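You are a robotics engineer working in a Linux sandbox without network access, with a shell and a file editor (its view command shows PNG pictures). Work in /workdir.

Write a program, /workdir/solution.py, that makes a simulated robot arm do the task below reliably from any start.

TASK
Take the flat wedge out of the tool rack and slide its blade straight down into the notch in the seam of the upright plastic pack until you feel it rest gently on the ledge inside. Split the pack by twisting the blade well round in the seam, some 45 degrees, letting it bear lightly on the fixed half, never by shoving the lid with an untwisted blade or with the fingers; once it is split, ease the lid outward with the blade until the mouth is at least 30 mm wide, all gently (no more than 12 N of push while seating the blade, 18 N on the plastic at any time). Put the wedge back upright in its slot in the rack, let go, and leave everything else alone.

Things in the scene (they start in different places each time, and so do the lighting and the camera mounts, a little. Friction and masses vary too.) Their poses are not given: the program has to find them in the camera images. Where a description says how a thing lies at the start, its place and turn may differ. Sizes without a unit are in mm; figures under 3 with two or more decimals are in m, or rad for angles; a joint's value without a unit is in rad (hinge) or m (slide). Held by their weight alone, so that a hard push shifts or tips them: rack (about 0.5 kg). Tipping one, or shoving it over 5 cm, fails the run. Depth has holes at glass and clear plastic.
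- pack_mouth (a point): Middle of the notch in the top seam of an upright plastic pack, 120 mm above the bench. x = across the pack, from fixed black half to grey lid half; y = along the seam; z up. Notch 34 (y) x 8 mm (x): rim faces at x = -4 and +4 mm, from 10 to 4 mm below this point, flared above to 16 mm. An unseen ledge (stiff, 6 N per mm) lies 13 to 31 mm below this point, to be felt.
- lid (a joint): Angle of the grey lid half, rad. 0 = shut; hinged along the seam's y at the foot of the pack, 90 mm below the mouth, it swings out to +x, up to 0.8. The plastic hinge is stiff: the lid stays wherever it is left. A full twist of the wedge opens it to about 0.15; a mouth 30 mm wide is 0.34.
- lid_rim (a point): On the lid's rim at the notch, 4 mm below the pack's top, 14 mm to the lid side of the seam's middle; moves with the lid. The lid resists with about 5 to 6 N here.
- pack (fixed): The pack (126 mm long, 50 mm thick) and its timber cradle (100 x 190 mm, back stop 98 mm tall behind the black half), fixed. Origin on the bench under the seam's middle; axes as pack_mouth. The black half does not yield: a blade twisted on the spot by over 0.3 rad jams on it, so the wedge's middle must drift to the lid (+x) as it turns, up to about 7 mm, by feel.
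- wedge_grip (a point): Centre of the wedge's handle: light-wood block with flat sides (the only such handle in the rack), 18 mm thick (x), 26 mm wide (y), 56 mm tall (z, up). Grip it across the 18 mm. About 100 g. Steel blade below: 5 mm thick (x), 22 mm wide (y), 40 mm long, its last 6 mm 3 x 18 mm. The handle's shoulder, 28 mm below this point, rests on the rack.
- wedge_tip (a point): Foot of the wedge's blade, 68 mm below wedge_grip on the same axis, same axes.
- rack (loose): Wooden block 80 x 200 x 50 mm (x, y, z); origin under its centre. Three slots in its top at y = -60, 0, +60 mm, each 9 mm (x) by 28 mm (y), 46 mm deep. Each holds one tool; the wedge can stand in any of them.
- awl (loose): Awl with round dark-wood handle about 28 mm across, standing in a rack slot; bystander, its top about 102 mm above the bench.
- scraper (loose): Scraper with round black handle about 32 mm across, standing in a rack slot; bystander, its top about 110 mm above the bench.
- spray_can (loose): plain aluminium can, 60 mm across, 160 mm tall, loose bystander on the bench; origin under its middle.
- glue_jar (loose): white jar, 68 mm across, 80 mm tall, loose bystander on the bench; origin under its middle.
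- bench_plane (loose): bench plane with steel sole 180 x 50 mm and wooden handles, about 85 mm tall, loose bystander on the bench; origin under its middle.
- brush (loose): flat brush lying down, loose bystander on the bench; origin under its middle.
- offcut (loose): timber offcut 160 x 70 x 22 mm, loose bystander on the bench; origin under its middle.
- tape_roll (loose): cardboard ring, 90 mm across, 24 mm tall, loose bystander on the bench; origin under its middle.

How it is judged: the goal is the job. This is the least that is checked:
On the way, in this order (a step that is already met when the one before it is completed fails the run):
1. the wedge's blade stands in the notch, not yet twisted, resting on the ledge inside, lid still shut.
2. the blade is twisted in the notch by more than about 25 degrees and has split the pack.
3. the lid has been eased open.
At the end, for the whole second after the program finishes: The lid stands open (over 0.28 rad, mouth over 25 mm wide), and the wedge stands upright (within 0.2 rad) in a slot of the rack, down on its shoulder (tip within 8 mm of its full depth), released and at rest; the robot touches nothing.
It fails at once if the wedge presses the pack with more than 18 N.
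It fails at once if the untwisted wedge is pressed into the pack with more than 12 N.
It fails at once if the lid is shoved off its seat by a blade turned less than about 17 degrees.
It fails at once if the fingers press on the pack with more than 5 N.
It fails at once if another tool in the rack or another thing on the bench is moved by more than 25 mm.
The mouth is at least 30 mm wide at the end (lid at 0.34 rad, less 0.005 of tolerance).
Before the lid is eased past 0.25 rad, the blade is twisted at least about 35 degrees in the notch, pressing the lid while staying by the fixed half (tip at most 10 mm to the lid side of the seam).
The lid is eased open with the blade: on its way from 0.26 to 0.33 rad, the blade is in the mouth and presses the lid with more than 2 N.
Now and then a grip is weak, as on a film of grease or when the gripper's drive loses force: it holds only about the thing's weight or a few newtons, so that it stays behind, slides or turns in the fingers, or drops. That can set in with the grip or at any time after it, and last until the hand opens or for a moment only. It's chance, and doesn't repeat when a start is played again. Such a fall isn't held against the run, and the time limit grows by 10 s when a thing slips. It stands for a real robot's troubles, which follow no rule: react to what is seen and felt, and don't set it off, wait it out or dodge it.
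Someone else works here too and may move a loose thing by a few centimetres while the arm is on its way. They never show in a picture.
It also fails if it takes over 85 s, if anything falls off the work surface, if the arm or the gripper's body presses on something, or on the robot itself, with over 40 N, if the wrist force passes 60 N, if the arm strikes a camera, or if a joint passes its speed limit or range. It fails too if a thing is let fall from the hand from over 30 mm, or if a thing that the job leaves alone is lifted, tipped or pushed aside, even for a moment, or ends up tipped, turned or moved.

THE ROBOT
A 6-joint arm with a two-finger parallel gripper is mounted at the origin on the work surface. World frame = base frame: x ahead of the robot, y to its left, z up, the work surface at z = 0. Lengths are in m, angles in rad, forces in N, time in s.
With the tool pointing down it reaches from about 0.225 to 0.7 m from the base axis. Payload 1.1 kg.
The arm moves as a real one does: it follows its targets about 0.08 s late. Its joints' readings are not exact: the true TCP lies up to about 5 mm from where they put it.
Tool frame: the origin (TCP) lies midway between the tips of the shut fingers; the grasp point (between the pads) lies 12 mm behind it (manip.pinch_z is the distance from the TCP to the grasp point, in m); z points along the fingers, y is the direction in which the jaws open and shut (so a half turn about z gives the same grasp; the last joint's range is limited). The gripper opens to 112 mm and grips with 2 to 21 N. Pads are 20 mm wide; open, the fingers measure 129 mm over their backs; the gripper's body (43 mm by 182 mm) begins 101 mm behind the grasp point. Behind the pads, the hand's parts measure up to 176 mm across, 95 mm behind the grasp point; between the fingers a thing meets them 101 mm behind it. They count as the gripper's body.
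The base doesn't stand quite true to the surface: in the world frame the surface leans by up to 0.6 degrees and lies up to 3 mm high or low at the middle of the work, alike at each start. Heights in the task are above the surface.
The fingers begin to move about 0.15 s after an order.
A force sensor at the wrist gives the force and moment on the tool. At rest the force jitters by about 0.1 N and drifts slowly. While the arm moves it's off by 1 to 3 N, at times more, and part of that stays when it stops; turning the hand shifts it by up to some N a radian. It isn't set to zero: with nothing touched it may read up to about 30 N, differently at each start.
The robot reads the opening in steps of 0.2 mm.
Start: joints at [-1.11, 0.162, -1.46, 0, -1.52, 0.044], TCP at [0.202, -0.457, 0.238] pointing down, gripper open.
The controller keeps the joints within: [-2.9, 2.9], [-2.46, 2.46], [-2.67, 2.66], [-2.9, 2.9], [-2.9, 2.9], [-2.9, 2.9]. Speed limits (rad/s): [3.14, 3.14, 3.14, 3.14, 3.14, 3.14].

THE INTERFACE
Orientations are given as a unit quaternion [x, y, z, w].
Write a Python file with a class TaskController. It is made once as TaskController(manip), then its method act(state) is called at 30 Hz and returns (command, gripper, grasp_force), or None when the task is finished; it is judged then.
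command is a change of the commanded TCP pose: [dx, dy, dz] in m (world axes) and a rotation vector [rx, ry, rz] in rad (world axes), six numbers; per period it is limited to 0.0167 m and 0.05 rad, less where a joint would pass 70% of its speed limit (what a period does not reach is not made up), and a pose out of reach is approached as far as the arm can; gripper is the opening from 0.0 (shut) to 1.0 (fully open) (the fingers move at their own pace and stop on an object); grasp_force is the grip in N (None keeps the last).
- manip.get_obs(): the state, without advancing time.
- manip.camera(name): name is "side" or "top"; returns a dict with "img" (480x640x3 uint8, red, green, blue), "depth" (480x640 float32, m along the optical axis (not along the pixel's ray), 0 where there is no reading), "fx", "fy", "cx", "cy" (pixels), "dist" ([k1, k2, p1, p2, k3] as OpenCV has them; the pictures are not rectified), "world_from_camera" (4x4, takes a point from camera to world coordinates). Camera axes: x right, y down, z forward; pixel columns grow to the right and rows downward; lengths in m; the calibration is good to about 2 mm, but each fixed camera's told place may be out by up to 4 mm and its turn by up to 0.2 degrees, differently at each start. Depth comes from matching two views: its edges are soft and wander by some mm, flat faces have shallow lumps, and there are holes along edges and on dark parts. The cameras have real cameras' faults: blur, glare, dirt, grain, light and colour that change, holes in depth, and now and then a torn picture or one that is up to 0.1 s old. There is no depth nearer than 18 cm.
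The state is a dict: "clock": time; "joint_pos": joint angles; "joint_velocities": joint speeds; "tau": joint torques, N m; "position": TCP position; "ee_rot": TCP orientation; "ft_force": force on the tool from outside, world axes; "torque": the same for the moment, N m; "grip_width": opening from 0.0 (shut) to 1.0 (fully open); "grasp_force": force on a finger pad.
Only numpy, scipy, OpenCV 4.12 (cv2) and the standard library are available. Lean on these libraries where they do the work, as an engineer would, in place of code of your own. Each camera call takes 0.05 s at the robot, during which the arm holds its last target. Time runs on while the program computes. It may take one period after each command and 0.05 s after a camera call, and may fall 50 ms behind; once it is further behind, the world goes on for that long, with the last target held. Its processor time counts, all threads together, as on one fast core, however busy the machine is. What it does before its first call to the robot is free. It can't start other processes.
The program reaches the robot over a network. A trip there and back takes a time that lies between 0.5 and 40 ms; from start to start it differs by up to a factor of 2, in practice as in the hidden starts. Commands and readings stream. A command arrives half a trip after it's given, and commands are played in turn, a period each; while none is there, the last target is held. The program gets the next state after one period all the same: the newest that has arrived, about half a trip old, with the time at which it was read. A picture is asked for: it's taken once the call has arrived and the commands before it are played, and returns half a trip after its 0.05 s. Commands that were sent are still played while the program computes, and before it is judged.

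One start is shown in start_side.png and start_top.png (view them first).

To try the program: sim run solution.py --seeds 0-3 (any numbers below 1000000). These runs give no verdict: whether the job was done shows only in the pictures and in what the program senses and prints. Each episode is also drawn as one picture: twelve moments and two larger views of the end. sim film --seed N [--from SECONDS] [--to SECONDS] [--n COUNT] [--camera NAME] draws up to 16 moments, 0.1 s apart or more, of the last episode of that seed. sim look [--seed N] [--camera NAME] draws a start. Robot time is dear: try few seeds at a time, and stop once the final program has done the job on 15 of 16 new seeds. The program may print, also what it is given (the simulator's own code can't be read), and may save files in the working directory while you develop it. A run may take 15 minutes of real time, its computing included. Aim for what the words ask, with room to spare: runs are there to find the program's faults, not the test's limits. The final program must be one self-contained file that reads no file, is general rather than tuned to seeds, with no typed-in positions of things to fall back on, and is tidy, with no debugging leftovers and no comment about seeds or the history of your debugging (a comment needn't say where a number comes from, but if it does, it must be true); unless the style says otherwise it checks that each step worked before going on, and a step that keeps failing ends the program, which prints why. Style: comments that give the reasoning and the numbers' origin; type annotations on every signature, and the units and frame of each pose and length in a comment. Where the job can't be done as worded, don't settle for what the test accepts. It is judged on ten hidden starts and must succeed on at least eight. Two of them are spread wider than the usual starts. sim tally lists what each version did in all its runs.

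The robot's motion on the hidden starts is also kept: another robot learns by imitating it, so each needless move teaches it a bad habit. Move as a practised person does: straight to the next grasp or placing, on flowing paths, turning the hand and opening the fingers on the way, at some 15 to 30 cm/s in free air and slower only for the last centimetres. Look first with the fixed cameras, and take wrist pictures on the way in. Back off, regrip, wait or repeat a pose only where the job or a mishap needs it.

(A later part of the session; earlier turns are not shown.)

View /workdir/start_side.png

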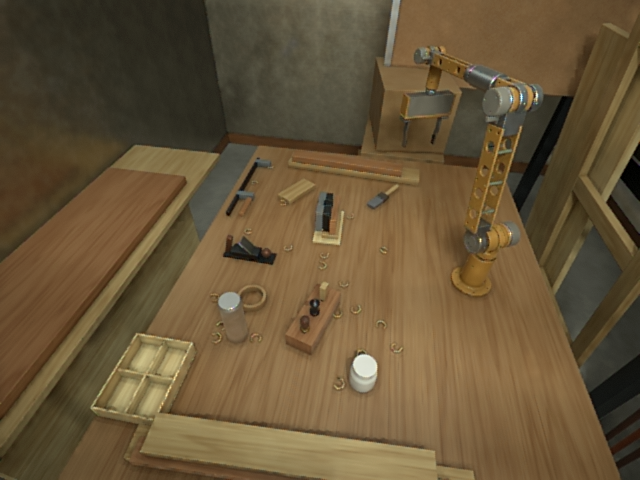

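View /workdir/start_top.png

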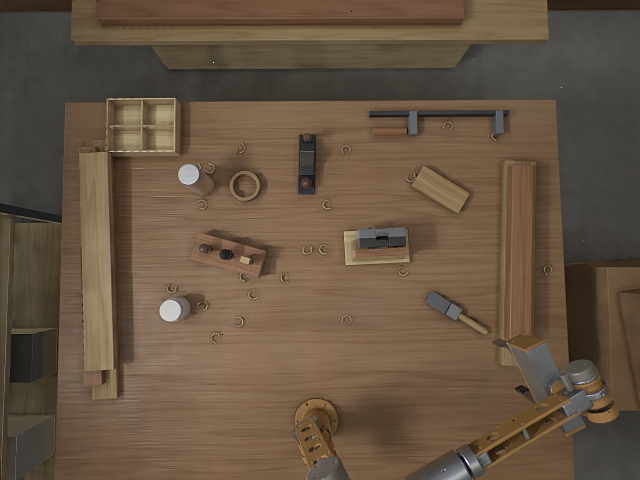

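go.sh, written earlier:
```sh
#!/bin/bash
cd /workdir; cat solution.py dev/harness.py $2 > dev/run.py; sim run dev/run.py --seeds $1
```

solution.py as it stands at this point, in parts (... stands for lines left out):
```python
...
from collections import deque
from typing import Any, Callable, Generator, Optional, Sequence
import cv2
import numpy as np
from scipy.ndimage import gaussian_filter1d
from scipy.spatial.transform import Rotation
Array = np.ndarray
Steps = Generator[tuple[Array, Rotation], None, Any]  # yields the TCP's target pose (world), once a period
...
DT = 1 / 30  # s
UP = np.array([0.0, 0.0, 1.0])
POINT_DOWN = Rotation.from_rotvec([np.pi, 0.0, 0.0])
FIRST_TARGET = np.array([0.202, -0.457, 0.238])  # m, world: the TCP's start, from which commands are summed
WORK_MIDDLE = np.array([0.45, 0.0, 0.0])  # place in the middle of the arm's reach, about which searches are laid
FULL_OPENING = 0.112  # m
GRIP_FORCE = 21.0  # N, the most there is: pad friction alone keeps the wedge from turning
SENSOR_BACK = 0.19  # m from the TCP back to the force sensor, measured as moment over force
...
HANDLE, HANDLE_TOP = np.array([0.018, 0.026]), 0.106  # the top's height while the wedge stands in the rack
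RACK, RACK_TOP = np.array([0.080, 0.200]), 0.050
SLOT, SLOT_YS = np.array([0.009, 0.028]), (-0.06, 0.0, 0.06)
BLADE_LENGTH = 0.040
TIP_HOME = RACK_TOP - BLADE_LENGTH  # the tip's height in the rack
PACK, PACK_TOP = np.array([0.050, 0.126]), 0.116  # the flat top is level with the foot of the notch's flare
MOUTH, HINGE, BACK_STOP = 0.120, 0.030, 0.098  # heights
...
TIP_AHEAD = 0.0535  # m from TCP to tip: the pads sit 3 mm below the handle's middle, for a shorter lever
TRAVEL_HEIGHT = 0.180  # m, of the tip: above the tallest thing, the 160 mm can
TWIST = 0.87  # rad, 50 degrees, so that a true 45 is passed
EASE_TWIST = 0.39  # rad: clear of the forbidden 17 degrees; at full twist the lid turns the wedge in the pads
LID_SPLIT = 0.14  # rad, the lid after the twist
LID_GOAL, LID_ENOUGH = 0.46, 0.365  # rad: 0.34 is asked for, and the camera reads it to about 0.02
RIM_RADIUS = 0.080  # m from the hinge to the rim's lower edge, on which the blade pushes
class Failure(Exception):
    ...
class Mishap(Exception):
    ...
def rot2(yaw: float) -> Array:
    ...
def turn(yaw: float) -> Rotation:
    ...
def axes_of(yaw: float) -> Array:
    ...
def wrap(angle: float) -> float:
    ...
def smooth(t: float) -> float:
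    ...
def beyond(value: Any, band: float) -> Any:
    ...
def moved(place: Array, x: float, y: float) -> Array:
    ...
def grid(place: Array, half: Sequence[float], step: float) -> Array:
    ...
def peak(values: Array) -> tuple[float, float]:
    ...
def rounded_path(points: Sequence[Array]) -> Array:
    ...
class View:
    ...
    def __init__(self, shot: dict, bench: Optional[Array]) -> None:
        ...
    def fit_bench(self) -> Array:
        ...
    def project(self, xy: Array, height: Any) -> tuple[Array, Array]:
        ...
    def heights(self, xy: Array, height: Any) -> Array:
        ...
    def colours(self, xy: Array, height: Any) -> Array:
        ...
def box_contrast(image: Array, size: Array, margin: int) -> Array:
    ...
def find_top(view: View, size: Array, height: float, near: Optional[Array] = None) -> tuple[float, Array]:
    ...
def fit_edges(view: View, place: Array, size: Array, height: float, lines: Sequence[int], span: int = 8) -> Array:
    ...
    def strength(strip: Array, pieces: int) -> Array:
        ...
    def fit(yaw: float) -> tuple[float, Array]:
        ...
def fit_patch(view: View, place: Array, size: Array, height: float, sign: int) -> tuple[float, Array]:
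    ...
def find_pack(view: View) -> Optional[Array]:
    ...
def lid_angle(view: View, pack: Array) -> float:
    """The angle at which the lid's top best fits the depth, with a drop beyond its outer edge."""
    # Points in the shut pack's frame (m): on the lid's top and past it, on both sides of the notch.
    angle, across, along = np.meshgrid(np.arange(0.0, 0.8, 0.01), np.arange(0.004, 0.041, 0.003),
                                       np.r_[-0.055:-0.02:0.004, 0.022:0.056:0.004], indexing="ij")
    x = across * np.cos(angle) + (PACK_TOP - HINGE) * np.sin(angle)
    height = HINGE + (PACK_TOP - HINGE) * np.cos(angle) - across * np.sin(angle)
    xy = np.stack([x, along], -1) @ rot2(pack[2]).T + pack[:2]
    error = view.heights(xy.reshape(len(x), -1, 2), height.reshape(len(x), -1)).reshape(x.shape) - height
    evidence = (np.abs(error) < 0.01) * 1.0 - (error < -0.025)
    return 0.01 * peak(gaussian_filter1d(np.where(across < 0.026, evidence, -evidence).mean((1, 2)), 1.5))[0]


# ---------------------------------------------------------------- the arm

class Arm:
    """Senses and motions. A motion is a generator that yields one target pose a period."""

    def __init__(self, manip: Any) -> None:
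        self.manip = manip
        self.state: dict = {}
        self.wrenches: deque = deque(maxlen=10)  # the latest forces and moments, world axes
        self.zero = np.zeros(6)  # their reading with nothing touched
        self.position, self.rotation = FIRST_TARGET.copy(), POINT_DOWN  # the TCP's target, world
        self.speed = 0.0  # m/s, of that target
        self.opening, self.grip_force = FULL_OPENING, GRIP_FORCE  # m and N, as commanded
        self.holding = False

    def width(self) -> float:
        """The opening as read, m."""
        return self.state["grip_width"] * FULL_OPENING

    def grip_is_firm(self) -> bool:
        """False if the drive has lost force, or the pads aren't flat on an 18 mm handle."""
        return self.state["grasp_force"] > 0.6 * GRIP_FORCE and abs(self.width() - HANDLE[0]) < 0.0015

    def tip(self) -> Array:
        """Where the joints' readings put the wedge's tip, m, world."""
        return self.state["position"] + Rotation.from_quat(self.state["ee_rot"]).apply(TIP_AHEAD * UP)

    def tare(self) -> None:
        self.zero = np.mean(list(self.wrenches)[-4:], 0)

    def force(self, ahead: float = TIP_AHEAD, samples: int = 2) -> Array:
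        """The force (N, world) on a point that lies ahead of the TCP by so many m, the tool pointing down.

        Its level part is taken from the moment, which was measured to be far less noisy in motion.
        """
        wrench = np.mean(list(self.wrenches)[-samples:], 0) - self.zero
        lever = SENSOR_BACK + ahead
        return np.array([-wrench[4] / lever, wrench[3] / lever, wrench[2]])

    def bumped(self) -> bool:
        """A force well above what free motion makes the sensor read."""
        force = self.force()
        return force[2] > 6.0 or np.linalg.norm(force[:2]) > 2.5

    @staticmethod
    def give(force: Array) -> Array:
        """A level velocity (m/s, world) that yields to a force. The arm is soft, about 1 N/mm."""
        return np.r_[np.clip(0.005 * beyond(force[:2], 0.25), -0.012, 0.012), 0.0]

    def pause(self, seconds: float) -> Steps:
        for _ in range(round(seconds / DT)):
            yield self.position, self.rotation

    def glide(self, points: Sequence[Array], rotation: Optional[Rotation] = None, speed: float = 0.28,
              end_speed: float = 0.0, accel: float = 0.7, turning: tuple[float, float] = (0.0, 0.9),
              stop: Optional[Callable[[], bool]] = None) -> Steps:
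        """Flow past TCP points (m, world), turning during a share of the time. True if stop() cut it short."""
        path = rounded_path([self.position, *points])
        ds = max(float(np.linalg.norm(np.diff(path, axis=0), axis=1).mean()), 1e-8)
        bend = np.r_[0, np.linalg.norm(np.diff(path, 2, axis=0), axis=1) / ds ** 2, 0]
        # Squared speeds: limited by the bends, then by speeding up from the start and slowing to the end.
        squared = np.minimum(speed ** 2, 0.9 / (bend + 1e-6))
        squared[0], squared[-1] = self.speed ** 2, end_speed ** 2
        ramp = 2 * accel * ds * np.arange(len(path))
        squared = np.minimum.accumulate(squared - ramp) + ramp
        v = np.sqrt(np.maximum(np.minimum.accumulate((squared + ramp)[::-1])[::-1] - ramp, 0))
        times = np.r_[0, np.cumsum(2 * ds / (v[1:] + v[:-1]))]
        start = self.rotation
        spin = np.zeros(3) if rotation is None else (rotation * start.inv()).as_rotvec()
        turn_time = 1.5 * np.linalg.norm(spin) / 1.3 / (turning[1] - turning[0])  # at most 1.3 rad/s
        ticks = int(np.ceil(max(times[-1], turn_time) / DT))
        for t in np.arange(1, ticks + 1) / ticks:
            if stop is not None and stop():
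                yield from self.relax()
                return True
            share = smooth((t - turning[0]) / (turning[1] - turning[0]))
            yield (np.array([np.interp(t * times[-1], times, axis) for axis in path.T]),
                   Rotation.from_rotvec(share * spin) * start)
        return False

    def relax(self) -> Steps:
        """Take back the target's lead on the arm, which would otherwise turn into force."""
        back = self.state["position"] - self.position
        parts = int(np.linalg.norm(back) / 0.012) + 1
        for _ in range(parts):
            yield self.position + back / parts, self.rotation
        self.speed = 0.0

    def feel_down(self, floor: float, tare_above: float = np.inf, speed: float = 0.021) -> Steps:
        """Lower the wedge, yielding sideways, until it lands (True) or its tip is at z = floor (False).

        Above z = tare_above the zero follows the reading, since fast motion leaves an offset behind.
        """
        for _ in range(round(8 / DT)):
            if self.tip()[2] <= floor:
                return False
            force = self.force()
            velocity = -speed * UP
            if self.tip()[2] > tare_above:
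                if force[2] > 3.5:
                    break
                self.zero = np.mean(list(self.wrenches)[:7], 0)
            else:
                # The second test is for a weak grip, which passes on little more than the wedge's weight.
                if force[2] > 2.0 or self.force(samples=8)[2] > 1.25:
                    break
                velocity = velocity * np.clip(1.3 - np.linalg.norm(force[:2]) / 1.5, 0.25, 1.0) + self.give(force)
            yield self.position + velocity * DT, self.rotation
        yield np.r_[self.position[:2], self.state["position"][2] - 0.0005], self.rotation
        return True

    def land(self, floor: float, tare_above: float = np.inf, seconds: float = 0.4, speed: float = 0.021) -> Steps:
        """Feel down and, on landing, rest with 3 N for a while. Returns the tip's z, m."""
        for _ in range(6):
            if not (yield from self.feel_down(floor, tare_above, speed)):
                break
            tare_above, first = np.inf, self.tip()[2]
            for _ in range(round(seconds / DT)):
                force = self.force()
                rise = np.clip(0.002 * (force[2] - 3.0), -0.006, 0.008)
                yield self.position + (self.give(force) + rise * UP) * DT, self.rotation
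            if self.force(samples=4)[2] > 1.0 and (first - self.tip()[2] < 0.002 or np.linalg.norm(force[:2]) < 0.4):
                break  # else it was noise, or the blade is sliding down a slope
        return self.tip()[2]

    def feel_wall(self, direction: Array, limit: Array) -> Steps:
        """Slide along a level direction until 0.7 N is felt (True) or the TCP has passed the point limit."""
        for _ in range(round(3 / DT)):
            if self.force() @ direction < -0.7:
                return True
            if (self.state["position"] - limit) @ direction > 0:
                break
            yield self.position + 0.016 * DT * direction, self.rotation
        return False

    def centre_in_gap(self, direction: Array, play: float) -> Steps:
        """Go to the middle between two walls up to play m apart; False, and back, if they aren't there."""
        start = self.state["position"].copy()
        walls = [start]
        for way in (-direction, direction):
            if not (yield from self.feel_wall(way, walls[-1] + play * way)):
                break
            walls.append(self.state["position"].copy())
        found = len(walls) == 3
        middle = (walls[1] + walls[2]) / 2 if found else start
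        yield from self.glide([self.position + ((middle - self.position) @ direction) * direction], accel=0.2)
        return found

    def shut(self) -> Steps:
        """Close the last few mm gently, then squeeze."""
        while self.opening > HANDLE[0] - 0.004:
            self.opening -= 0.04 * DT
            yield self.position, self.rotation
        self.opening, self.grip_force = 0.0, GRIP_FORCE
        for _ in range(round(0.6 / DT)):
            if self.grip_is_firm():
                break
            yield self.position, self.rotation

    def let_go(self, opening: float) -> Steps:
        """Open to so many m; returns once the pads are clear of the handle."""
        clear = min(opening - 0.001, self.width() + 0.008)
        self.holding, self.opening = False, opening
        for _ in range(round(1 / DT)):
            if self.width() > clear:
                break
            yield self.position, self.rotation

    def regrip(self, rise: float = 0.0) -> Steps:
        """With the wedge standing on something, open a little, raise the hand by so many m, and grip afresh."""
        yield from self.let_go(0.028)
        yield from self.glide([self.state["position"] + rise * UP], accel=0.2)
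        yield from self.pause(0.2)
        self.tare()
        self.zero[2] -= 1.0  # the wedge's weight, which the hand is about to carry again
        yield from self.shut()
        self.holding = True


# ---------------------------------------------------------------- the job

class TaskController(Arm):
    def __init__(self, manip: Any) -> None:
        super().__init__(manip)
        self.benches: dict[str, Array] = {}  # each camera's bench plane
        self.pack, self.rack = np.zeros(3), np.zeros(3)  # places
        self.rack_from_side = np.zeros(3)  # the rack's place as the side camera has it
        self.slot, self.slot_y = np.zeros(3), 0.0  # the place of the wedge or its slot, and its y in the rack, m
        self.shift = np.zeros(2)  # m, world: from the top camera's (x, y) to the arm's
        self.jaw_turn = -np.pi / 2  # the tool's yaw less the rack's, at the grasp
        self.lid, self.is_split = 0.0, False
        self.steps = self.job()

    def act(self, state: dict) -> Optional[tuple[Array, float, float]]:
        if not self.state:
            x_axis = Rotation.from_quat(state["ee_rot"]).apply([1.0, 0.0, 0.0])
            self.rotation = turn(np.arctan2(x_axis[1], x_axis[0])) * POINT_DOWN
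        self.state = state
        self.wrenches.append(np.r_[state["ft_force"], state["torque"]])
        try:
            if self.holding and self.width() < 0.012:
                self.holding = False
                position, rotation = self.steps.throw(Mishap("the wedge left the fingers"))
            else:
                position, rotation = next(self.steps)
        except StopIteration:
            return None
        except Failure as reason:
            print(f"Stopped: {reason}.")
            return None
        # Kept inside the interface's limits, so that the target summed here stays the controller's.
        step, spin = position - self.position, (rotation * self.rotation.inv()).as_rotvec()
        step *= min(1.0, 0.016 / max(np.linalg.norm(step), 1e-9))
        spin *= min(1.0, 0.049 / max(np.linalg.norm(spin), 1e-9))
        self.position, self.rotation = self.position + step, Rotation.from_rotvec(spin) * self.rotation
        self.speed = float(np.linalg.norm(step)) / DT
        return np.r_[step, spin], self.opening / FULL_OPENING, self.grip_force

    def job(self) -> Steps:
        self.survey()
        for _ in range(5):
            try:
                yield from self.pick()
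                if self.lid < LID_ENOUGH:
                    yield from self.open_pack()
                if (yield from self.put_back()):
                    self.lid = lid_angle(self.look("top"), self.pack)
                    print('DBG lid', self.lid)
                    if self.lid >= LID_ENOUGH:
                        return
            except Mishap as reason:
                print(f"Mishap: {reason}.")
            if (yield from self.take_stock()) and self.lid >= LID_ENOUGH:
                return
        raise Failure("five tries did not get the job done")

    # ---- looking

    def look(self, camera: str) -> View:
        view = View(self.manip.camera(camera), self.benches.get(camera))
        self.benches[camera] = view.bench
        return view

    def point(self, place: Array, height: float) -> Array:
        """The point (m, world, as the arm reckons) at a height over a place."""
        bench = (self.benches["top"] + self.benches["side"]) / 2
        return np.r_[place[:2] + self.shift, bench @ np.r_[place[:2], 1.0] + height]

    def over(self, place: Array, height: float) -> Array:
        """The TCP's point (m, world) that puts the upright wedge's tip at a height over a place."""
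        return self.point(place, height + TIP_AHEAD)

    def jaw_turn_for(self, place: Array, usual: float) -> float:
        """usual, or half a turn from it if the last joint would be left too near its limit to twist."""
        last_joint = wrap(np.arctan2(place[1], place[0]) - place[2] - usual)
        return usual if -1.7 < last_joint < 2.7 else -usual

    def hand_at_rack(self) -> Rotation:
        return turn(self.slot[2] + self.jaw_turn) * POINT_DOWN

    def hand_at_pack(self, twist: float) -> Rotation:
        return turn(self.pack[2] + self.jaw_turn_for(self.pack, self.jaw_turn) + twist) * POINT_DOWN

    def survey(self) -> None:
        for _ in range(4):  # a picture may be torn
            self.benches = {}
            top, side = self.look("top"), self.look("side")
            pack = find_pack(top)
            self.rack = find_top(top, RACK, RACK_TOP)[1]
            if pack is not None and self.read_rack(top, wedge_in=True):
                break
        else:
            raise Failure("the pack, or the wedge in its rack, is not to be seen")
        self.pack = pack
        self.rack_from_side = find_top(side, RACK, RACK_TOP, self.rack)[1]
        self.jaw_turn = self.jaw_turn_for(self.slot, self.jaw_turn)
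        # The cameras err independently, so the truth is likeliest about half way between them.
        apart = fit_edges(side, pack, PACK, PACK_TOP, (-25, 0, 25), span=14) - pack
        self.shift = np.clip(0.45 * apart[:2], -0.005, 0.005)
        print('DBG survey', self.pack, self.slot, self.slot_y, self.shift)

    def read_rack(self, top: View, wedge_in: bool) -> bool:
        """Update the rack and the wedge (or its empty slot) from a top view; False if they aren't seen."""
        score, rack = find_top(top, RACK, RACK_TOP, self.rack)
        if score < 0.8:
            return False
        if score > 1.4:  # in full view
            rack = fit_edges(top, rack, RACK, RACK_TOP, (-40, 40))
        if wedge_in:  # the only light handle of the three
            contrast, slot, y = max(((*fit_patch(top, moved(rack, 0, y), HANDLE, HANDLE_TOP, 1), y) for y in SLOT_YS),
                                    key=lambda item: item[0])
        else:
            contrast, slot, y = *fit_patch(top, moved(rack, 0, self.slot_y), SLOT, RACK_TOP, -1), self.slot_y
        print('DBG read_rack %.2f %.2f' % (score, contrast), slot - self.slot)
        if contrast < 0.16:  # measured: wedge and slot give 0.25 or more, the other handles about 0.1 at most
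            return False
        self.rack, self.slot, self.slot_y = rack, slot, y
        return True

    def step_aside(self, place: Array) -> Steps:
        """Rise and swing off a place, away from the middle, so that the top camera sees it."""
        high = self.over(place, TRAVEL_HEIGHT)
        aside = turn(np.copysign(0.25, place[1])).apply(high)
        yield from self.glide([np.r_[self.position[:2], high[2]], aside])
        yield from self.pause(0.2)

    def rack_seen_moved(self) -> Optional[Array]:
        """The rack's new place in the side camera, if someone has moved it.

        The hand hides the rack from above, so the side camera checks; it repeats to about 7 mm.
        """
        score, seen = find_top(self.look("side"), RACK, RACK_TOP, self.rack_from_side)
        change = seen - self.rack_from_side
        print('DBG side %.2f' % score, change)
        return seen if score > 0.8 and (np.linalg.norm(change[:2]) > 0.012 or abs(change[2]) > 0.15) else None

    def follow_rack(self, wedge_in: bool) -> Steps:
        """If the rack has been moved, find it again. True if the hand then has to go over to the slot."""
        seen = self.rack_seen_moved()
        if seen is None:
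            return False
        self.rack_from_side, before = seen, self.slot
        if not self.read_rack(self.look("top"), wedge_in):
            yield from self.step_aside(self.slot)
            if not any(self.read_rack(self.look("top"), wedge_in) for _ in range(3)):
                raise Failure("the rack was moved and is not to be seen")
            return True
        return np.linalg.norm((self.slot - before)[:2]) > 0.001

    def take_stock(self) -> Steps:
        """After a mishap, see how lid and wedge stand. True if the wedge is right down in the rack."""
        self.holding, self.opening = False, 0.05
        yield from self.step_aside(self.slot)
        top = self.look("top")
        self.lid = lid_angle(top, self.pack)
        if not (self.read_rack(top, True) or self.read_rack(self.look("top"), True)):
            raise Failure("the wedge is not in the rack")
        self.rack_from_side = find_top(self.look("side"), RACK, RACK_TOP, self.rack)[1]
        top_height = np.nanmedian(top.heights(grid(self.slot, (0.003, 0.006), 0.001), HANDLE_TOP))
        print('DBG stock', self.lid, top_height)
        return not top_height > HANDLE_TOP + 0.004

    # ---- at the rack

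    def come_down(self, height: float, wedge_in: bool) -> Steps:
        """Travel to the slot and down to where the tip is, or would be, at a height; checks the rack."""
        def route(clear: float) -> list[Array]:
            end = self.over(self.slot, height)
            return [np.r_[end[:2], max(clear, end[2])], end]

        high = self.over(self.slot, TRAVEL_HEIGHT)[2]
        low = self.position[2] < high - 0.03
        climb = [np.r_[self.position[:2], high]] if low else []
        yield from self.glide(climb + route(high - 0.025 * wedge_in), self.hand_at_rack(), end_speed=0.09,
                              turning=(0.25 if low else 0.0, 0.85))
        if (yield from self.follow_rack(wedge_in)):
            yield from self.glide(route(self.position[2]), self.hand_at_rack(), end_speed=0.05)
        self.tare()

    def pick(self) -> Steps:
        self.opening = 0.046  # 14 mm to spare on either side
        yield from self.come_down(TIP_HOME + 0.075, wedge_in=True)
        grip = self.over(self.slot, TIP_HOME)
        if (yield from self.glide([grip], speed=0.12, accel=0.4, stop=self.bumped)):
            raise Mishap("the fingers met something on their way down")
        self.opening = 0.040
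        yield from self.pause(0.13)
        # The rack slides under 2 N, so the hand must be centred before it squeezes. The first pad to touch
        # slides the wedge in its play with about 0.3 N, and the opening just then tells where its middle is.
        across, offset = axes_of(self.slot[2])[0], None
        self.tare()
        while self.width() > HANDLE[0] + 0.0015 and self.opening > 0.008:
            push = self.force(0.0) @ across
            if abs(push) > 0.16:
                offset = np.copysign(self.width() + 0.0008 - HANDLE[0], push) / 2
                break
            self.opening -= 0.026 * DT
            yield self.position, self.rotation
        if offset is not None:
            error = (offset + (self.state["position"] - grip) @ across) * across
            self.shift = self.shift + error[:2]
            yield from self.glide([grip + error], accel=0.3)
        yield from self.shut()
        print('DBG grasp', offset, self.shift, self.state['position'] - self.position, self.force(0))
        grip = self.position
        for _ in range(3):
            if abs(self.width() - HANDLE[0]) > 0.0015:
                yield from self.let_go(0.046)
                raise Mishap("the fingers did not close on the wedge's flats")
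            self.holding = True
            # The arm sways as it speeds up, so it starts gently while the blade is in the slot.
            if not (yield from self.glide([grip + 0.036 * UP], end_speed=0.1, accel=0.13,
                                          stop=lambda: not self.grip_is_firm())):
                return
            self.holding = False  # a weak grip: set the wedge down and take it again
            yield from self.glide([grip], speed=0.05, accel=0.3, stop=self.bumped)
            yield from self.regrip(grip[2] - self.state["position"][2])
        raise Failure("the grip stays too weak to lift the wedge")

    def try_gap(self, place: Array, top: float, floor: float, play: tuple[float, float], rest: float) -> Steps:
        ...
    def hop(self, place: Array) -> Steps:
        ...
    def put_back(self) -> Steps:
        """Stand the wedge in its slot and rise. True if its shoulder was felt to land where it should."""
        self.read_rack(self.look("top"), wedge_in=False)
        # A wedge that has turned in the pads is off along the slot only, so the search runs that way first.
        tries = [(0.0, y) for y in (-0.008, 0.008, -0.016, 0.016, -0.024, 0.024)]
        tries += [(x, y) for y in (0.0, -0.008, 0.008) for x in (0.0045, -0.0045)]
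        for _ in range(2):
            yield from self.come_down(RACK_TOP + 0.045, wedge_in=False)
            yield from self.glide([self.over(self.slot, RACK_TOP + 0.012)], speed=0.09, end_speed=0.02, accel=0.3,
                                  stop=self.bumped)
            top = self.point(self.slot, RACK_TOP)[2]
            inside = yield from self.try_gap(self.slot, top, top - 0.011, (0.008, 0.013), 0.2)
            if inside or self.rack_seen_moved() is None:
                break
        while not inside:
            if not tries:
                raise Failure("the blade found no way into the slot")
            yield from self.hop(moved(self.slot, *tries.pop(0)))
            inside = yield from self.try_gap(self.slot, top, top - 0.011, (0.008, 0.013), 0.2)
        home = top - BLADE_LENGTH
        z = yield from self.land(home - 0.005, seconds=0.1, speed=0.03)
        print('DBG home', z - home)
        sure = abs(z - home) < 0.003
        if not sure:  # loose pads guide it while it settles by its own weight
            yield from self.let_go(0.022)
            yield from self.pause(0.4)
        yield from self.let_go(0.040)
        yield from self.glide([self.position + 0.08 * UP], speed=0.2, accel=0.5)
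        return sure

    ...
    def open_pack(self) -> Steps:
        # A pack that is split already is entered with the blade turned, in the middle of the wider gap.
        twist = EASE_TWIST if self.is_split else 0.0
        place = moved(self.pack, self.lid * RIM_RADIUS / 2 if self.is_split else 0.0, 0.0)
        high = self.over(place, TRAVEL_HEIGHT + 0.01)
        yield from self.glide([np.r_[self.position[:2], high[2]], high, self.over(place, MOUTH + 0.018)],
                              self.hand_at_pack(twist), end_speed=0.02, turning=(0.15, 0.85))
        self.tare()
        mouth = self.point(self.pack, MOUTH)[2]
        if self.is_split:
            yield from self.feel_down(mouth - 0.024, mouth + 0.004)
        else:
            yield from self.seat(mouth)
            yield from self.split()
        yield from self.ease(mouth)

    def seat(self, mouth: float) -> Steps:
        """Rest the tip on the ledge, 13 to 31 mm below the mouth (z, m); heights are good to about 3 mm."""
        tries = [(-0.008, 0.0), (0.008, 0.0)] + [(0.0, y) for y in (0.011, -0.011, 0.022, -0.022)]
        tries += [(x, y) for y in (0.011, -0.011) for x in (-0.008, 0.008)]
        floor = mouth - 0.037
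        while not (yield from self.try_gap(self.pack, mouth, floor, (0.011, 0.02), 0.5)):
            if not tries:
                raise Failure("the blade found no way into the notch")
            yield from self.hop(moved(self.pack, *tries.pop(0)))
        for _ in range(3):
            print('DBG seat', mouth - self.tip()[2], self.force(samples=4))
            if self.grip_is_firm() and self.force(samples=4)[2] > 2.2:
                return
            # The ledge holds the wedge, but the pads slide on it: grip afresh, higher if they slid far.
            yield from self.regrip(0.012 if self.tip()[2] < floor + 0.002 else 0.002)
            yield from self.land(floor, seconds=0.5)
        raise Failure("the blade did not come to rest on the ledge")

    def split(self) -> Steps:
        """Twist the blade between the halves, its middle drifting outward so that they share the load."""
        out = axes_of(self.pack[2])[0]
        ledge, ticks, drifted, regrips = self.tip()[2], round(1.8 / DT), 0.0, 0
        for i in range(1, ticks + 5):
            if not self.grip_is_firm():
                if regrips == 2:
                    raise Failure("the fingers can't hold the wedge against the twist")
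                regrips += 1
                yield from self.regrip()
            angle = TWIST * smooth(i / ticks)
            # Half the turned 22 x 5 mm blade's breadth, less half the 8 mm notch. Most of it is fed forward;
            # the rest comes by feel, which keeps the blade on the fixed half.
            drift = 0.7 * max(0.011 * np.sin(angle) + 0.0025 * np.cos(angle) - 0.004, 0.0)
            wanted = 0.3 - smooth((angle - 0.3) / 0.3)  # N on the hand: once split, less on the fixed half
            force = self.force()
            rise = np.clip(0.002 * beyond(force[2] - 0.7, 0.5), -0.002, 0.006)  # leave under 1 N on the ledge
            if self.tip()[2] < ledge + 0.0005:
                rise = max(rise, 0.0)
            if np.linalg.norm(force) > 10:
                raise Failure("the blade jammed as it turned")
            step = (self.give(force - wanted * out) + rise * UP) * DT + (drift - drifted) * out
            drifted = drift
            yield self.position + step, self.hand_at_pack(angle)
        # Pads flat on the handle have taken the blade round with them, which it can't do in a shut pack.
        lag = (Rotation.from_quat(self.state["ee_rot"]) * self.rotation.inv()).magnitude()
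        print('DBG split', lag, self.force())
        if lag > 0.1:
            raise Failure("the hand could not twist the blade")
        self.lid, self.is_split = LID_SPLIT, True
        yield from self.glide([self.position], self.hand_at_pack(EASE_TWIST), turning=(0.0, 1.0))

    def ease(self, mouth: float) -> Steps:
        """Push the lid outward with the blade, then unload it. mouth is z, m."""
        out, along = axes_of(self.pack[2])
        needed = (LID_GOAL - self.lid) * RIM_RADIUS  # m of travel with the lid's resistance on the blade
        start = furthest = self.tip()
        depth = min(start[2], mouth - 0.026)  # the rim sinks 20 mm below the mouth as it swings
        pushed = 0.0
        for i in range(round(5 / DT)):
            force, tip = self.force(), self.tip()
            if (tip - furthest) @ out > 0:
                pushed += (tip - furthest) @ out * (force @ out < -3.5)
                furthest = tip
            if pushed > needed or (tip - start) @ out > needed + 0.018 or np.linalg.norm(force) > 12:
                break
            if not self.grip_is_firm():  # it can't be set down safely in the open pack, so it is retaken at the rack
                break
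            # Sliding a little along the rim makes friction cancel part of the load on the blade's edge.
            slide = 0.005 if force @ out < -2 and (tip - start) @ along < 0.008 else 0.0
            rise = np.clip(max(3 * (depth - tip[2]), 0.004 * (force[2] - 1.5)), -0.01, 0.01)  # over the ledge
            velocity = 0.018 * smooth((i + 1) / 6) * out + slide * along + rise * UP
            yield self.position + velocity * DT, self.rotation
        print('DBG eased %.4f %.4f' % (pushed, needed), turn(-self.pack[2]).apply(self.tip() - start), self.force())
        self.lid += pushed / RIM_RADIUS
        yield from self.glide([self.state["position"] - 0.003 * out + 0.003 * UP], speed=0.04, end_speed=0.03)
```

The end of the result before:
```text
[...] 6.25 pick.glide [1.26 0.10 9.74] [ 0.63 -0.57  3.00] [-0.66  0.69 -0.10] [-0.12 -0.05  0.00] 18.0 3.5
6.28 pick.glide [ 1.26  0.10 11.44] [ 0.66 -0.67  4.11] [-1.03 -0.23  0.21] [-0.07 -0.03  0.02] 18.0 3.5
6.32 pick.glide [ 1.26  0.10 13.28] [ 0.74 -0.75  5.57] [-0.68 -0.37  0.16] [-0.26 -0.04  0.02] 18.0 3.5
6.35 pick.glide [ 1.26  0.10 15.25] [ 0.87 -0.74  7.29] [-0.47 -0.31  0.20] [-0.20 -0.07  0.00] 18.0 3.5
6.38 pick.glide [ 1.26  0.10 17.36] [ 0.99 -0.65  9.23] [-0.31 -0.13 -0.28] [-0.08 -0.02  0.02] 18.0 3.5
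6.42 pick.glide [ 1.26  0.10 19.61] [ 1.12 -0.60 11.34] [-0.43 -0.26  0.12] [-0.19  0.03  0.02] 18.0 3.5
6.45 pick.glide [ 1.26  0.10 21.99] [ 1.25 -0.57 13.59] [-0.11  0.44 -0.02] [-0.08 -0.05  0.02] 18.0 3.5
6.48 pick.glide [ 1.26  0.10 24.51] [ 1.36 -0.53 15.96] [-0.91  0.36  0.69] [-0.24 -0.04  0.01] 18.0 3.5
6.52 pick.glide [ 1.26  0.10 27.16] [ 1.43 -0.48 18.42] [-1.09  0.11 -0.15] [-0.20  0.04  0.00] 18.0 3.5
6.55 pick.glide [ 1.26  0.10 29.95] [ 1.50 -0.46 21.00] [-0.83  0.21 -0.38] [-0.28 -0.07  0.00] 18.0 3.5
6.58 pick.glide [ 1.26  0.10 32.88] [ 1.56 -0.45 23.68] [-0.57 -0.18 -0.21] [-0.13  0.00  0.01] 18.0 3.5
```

```bash
cd /workdir; python3 - <<'E'
s=open('solution.py').read()
def rep(a,b,n=1):
    global s
    assert s.count(a)==n,(a,s.count(a))
    s=s.replace(a,b)
def span(a,b,new):
    global s
    i=s.index(a);j=s.index(b,i) if b else len(s)
    s=s[:i]+new+s[j:]
rep("        self.speed = 0.0  # m/s, of that target\n","        self.velocity = np.zeros(3)  # m/s, world, of that target\n")
rep("        self.opening, self.grip_force = FULL_OPENING, GRIP_FORCE  # m and N, as commanded\n        self.holding = False\n",
"        self.opening = FULL_OPENING  # m, as commanded\n        self.holding = False\n        self.slipped = False  # whether this grip has been weak at any time\n")
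rep("self.opening, self.grip_force = 0.0, GRIP_FORCE","self.opening = 0.0")
rep("self.opening / FULL_OPENING, self.grip_force","self.opening / FULL_OPENING, GRIP_FORCE")
rep("self.speed ** 2, end_speed","self.velocity @ self.velocity, end_speed")
rep("self.speed = float(np.linalg.norm(step)) / DT","self.velocity = step / DT")
span("    def grip_is_firm","    def tare",'''    def grip_is_firm(self) -> bool:
        """False if the pads press less than ordered, or aren't flat on an 18 mm handle.

        A sound grip was measured to read within 1 N of the order, so any more is a warning.
        """
        return self.state["grasp_force"] > GRIP_FORCE - 1.3 and abs(self.width() - HANDLE[0]) < 0.0015

    def tip(self) -> Array:
        """Where the joints' readings put the tip of an upright wedge that hasn't slid, m, world."""
        return self.state["position"] - TIP_AHEAD * UP

''')
span("    def force(","    def bumped",'''    def force(self, below: float = TIP_AHEAD, samples: int = 2) -> Array:
        """The force (N, world) on a point so many m below the TCP.

        Its level part is taken from the moment, which was measured to be far less noisy in motion.
        """
        _, _, fz, mx, my, _ = np.mean(list(self.wrenches)[-samples:], 0) - self.zero
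        x, y, z = self.rotation.apply(SENSOR_BACK * UP) - below * UP  # m, from the sensor to the point
        return np.array([(x * fz + my) / z, (y * fz - mx) / z, fz])

''')
rep("                yield from self.relax()\n                return True","                return True")
span("    def relax(","    def feel_down",'''    def brake(self) -> Steps:
        """Slow down smoothly, so as not to shake a loose wedge out."""
        ticks = int(np.linalg.norm(self.velocity) / 0.7 / DT) + 1
        for velocity in np.linspace(self.velocity, np.zeros(3), ticks + 1)[1:]:
            yield self.position + velocity * DT, self.rotation

    def reach(self, point: Array, speed: float, end_speed: float = 0.0) -> Steps:
        """Go straight to a TCP point (m, world) near things. True if it bumped into one and stopped."""
        if not (yield from self.glide([point], speed=speed, end_speed=end_speed, accel=0.35, stop=self.bumped)):
            return False
        # The target's lead on the arm would turn into force, so it is taken back.
        stuck = self.state["position"].copy()
        for _ in range(3):
            yield stuck, self.rotation
        return True

''')
rep(", speed: float = 0.021) -> Steps",") -> Steps",2)
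rep("velocity = -speed * UP","velocity = -0.023 * UP  # m/s: a landing then peaks at about 5 N")
rep("self.feel_down(floor, tare_above, speed)","self.feel_down(floor, tare_above)")
rep('''                break
            yield self.position, self.rotation

    def let_go''','''                break
            yield self.position, self.rotation
        self.slipped = False

    def let_go''')
span("    def regrip(","# ------",'''    def regrip(self, point: Array, rotation: Optional[Rotation] = None) -> Steps:
        """With the wedge standing on something, open a little and grip afresh at a TCP pose (m, world)."""
        yield from self.let_go(0.028)
        yield from self.glide([point], rotation, accel=0.2)
        yield from self.pause(0.2)
        self.tare()
        self.zero[2] -= 1.0  # N, the wedge's weight, which the hand is about to carry again
        yield from self.shut()
        self.holding = True


''')
rep('''        try:
            if self.holding and self.width() < 0.012:''','''        self.slipped |= self.holding and not self.grip_is_firm()
        try:
            if self.holding and self.width() < 0.012:''')
span("    def job(","    # ---- looking",'''    def job(self) -> Steps:
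        self.survey()
        for attempt in range(5):
            try:
                yield from self.pick()
                if self.lid < LID_ENOUGH:
                    yield from self.open_pack()
                # Feel is proof enough that the wedge is home only if nothing has gone amiss.
                if (yield from self.put_back()) and attempt == 0 and self.is_split:
                    self.lid = lid_angle(self.look("top"), self.pack)
                    print('DBG lid', self.lid)
                    if self.lid >= LID_ENOUGH:
                        return
            except Mishap as reason:
                print(f"Mishap: {reason}.")
            if (yield from self.take_stock()) and self.lid >= LID_ENOUGH:
                return
        raise Failure("five tries did not get the job done")

''')
rep("self.slot, self.slot_y = np.zeros(3), 0.0  # the place of the wedge or its slot, and its y in the rack, m",
    "self.slot = np.zeros(3)  # the place of the wedge in the rack, or of its empty slot\n        self.slot_ys: Sequence[float] = SLOT_YS  # m, rack frame: the slots that may be the wedge's")
rep("self.slot, self.slot_y, self.shift","self.slot, self.slot_ys, self.shift")
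span("        if wedge_in:  # the only","        print('DBG read_rack",'''        look = (HANDLE, HANDLE_TOP, 1) if wedge_in else (SLOT, RACK_TOP, -1)  # the only light handle, or a dark hole
        contrast, slot, y = max(((*fit_patch(top, moved(rack, 0, y), *look), y) for y in self.slot_ys),
                                key=lambda item: item[0])
''')
rep("self.rack, self.slot, self.slot_y = rack, slot, y","self.rack, self.slot, self.slot_ys = rack, slot, (y,)")
span("    def step_aside","    def rack_seen_moved",'''    def step_aside(self) -> Steps:
        """Rise and swing to the rack's outer side, so that the top camera sees rack and pack."""
        high = self.over(self.slot, TRAVEL_HEIGHT)
        aside = turn(np.copysign(0.25, self.rack[1] - self.pack[1])).apply(high)
        yield from self.brake()
        yield from self.glide([np.r_[self.position[:2], high[2]], aside], self.hand_at_rack(), turning=(0.4, 1.0))
        yield from self.pause(0.2)

''')
rep("self.step_aside(self.slot)","self.step_aside()",2)
span("        top = self.look(\"top\")\n        self.lid","    # ---- at the rack",'''        for _ in range(3):
            top = self.look("top")
            if self.read_rack(top, wedge_in=True):
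                break
        else:
            raise Failure("the wedge is no longer in the fingers, nor standing in the rack")
        self.lid = lid_angle(top, self.pack)
        self.rack_from_side = find_top(self.look("side"), RACK, RACK_TOP, self.rack)[1]
        # A wedge that is stuck part way stands too high, or leans so that its top is off the slot.
        height = np.nanmedian(top.heights(grid(self.slot, (0.003, 0.006), 0.001), HANDLE_TOP))
        off = np.linalg.norm((self.slot - moved(self.rack, 0, self.slot_ys[0]))[:2])
        print('DBG stock', self.lid, height, off)
        return off < 0.009 and not height > HANDLE_TOP + 0.005

''')
span("    def come_down(","    def pick(",'''    def come_down(self, height: float, wedge_in: bool) -> Steps:
        """Travel to the slot and down to where the tip is, or would be, at a height; checks the rack."""
        high, end = self.over(self.slot, TRAVEL_HEIGHT)[2], self.over(self.slot, height)
        route = [end]
        if np.linalg.norm((end - self.position)[:2]) > 0.03:
            route.insert(0, np.r_[end[:2], high - (0.0 if self.holding else 0.025)])
            if self.position[2] < high - 0.03:
                route.insert(0, np.r_[self.position[:2], high])
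        yield from self.glide(route, self.hand_at_rack(), end_speed=0.09 if len(route) > 1 else 0.0,
                              turning=(0.25 if len(route) > 2 else 0.0, 0.85))
        if (yield from self.follow_rack(wedge_in)):
            end = self.over(self.slot, height)
            yield from self.glide([np.r_[end[:2], self.position[2]], end], self.hand_at_rack(), end_speed=0.03)
        self.tare()

''')
rep("if (yield from self.glide([grip], speed=0.12, accel=0.4, stop=self.bumped)):","if (yield from self.reach(grip, 0.12)):")
span("            if not (yield from self.glide([grip + 0.036","    def hop(",'''            if not (yield from self.glide([grip + 0.036 * UP], end_speed=0.1, accel=0.13, stop=lambda: self.slipped)):
                return
            self.holding = False  # a weak grip: set the wedge down and take it again
            yield self.position, self.rotation
            yield from self.reach(grip, 0.05)
            yield from self.regrip(grip)
        raise Failure("the grip stays too weak to lift the wedge")

    def right_wedge(self, place: Array, top: float) -> Steps:
        """Stand up a wedge that has turned in the pads, its blade being centred in an opening at z = top.

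        The wedge runs from the opening to the pads, so the hand swings about the one until the other is above it.
        """
        across, along = axes_of(place[2])
        pivot = np.r_[self.point(place, 0.0)[:2], top]
        pads = self.position - self.rotation.apply(self.manip.pinch_z * UP) - pivot
        print('DBG lean', np.arctan2(pads @ along, pads[2]))
        if abs(pads @ along) < 0.004:
            return
        lean = np.arctan2(pads @ along, pads[2])
        start, rotation, ticks = self.position, self.rotation, round((0.3 + 2 * abs(lean)) / DT)
        for i in range(1, ticks + 1):
            swing = Rotation.from_rotvec(lean * smooth(i / ticks) * across)
            yield pivot + swing.apply(start - pivot), swing * rotation
        yield from self.pause(0.2)

    def try_gap(self, place: Array, top: float, depths: tuple[float, float], play: tuple[float, float],
                rest: float) -> Steps:
        """Lower the tip, where it is, into the slot or notch of a place, and land. True if it went in.

        top is the opening's z, and the tip should land between depths below it, m.
        play is the most room the tip can have, (x, y) in m in the place's frame. rest is in s.
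        """
        across, along = axes_of(place[2])
        floor = top - depths[1] - 0.003
        z = yield from self.land(floor, top + 0.004, rest)
        print('DBG gap', top - z)
        if top - z > depths[0] and abs((self.position - self.point(place, 0.0)) @ along) < 0.007:
            return True
        # Landed too soon, or askew. If there are walls on both sides the tip is in, and either the blade's
        # step has caught on the edge, or the wedge has turned in the pads. Once centring and righting take
        # it no deeper, it has only slid in them, and is down.
        for attempt in range(4):
            yield from self.glide([self.state["position"] + 0.003 * UP], accel=0.2)
            if not (yield from self.centre_in_gap(across, play[0])) and attempt == 0:
                return False
            yield from self.centre_in_gap(along, play[1])
            rotation = self.rotation
            yield from self.right_wedge(place, top)
            before, z = z, (yield from self.land(floor, seconds=rest))
            print('DBG centred', top - z, axes_of(place[2]) @ (self.position - self.point(place, 0)))
            if top - z > depths[0] or (z > before - 0.0015 and (rotation * self.rotation.inv()).magnitude() < 0.01):
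                break
        return True

''')
span("        for _ in range(2):\n            yield from self.come_down","        if not sure:",'''        depths, play = (BLADE_LENGTH - 0.003, BLADE_LENGTH + 0.003), (0.008, 0.014)
        for _ in range(2):
            yield from self.come_down(RACK_TOP + 0.045, wedge_in=False)
            yield from self.reach(self.over(self.slot, RACK_TOP + 0.012), 0.09, end_speed=0.02)
            top = self.point(self.slot, RACK_TOP)[2]
            inside = yield from self.try_gap(self.slot, top, depths, play, 0.1)
            if inside or self.rack_seen_moved() is None:
                break
        while not inside:
            if not tries:
                raise Failure("the blade found no way into the slot")
            yield from self.hop(moved(self.slot, *tries.pop(0)))
            inside = yield from self.try_gap(self.slot, top, depths, play, 0.1)
        sure = depths[0] < top - self.tip()[2] < depths[1] and not self.slipped
''')
span("        yield from self.glide([np.r_[self.position[:2], high[2]], high,","    def split(",'''        route = [np.r_[self.position[:2], high[2]], high, self.over(place, MOUTH + 0.018)]
        if (yield from self.glide(route, self.hand_at_pack(twist), end_speed=0.02, turning=(0.15, 0.85),
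                                  stop=lambda: self.slipped)):
            yield from self.brake()  # the wedge may hang askew now, so it goes back to the rack for a fresh grip
            return
        self.tare()
        mouth = self.point(self.pack, MOUTH)[2]
        if self.is_split:
            yield from self.feel_down(mouth - 0.024, mouth + 0.004)
        else:
            yield from self.seat(mouth)
            yield from self.split()
        yield from self.ease(mouth)

    def seat(self, mouth: float) -> Steps:
        """Rest the tip on the ledge. mouth is z, m."""
        tries = [(-0.008, 0.0), (0.008, 0.0)] + [(0.0, y) for y in (0.011, -0.011, 0.022, -0.022)]
        tries += [(x, y) for y in (0.011, -0.011) for x in (-0.008, 0.008)]
        depths = (0.0105, 0.034)  # the ledge's 13 to 31 mm, and the error in height
        while not (yield from self.try_gap(self.pack, mouth, depths, (0.011, 0.02), 0.5)):
            if not tries:
                raise Failure("the blade found no way into the notch")
            yield from self.hop(moved(self.pack, *tries.pop(0)))
        for _ in range(3):
            print('DBG seat', mouth - self.tip()[2], self.force(samples=4))
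            upright = self.rotation.apply(UP)[2] < -0.999
            if upright and not self.slipped and self.force(samples=4)[2] > 2.0:
                return
            # The ledge holds the wedge but the pads hold it badly. They grip afresh, higher if they slid down it.
            depth = mouth - self.tip()[2]
            pads = self.state["position"] - (self.rotation.apply(UP) + UP) * self.manip.pinch_z
            yield from self.regrip(pads + (0.012 if depth > depths[1] else 0.002) * UP, self.hand_at_pack(0.0))
            yield from self.land(mouth - depths[1] - 0.003, seconds=0.5)
        raise Failure("the blade did not come to rest on the ledge")

''')
rep("""            if not self.grip_is_firm():
                if regrips""","""            if self.slipped:
                if regrips""")
rep("yield from self.regrip()","yield from self.regrip(self.state[\"position\"])")
rep("            if not self.grip_is_firm():  # it can't","            if self.slipped:  # it can't")
rep("mouth - 0.026)","mouth - 0.025)")
rep("0.004 * (force[2] - 1.5)","0.004 * (force[2] - 3.0)")
open('solution.py','w').write(s)
E
cat > dev/f3.py <<'E'

# fault: wedge turned in the pads (grip relaxed while the blade is swung in the slot)
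_B2=TaskController
class TaskController(_B2):
    _f=None;_once=False
    def pick(s):
        yield from super().pick()
        if s._once: return
        s._once=True
        yield from s.brake()
        yield from s.glide([s.over(s.slot,.032)],accel=.2)
        s._f=2.5;yield from s.pause(.3)
        yield from s.glide([s.position+axes_of(s.slot[2])[1]*.0],accel=.2)
        p,R=s.position,s.rotation;c=p+.0115*UP;ax=axes_of(s.slot[2])[0]
        # straighten against the slot end: push sideways so the wedge pivots in the pads
        yield from s.glide([p+axes_of(s.slot[2])[1]*SIGN*.022],speed=.015)
        yield from s.pause(.4)
        s._f=None;yield from s.pause(.3)
        yield from s.glide([s.position+.04*UP-axes_of(s.slot[2])[1]*SIGN*.006],speed=.04)
        s.slipped=FLAG
    def _hook(s,st,r,names):
        return (r[0],r[1],s._f) if s._f else r
E
(cat dev/f3.py; echo "SIGN=1;FLAG=False") > dev/f3a.py; dev/go.sh 11-11 dev/f3a.py
```

```text
seed 11: ran (41.85 s)
  peaks (forces smoothed over 0.04 s; joint_speed as a share of its limit): {'wrist_N': 12.31, 'joint_speed': 0.39}
  printed:
    DBG read_rack 1.62 0.40 [ 0.4962 -0.0763 -0.2627]
    DBG survey [ 0.4788  0.1564 -0.3261] [ 0.4962 -0.0763 -0.2627] (0.06,) [ 0.0032 -0.0001]
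    DBG side 1.34 [0.0035 0.0023 0.06  ]
    DBG grasp 0.004367311827956988 [ 0.0081 -0.0014] [-0.0014  0.0005 -0.0003] [ 0.0287  0.1453 -0.3415]
    DBG gap 0.01749883482411109
    DBG seat 0.01749883482411109 [0.0558 1.5654 3.3861]
    DBG split 0.001527924739076598 [-0.2393 -0.0377  0.4024]
    DBG eased 0.0199 0.0256 [ 0.0442  0.0063 -0.0114] [-0.1382 -0.0379 -0.1778]
    DBG read_rack 1.67 0.39 [-0.001  -0.0006  0.0078]
    DBG side 1.34 [0.0035 0.0023 0.06  ]
    DBG gap 0.012810658985348673
    DBG side 1.24 [0.0041 0.0053 0.06  ]
    DBG gap 0.011809178860765344
    DBG gap 0.015792165398599477
    DBG lean 0.1939952158255199
    DBG centred 0.011754054623007805 [0.0006 0.0018]
    DBG lean -0.01411096696321617
    DBG centred 0.011668405596636393 [0.0001 0.0011]
    DBG read_rack 1.11 0.14 [ 0.0146  0.0028 -0.06  ]
    DBG read_rack 1.08 0.11 [0.0128 0.0045 0.    ]
    DBG read_rack 1.10 0.13 [ 0.0145  0.0027 -0.06  ]
    Stopped: the wedge is no longer in the fingers, nor standing in the rack.
    log 12 end 40.3
seed 11 drawn, picture: /workdir/pics/film_27_11.png
1 run
```

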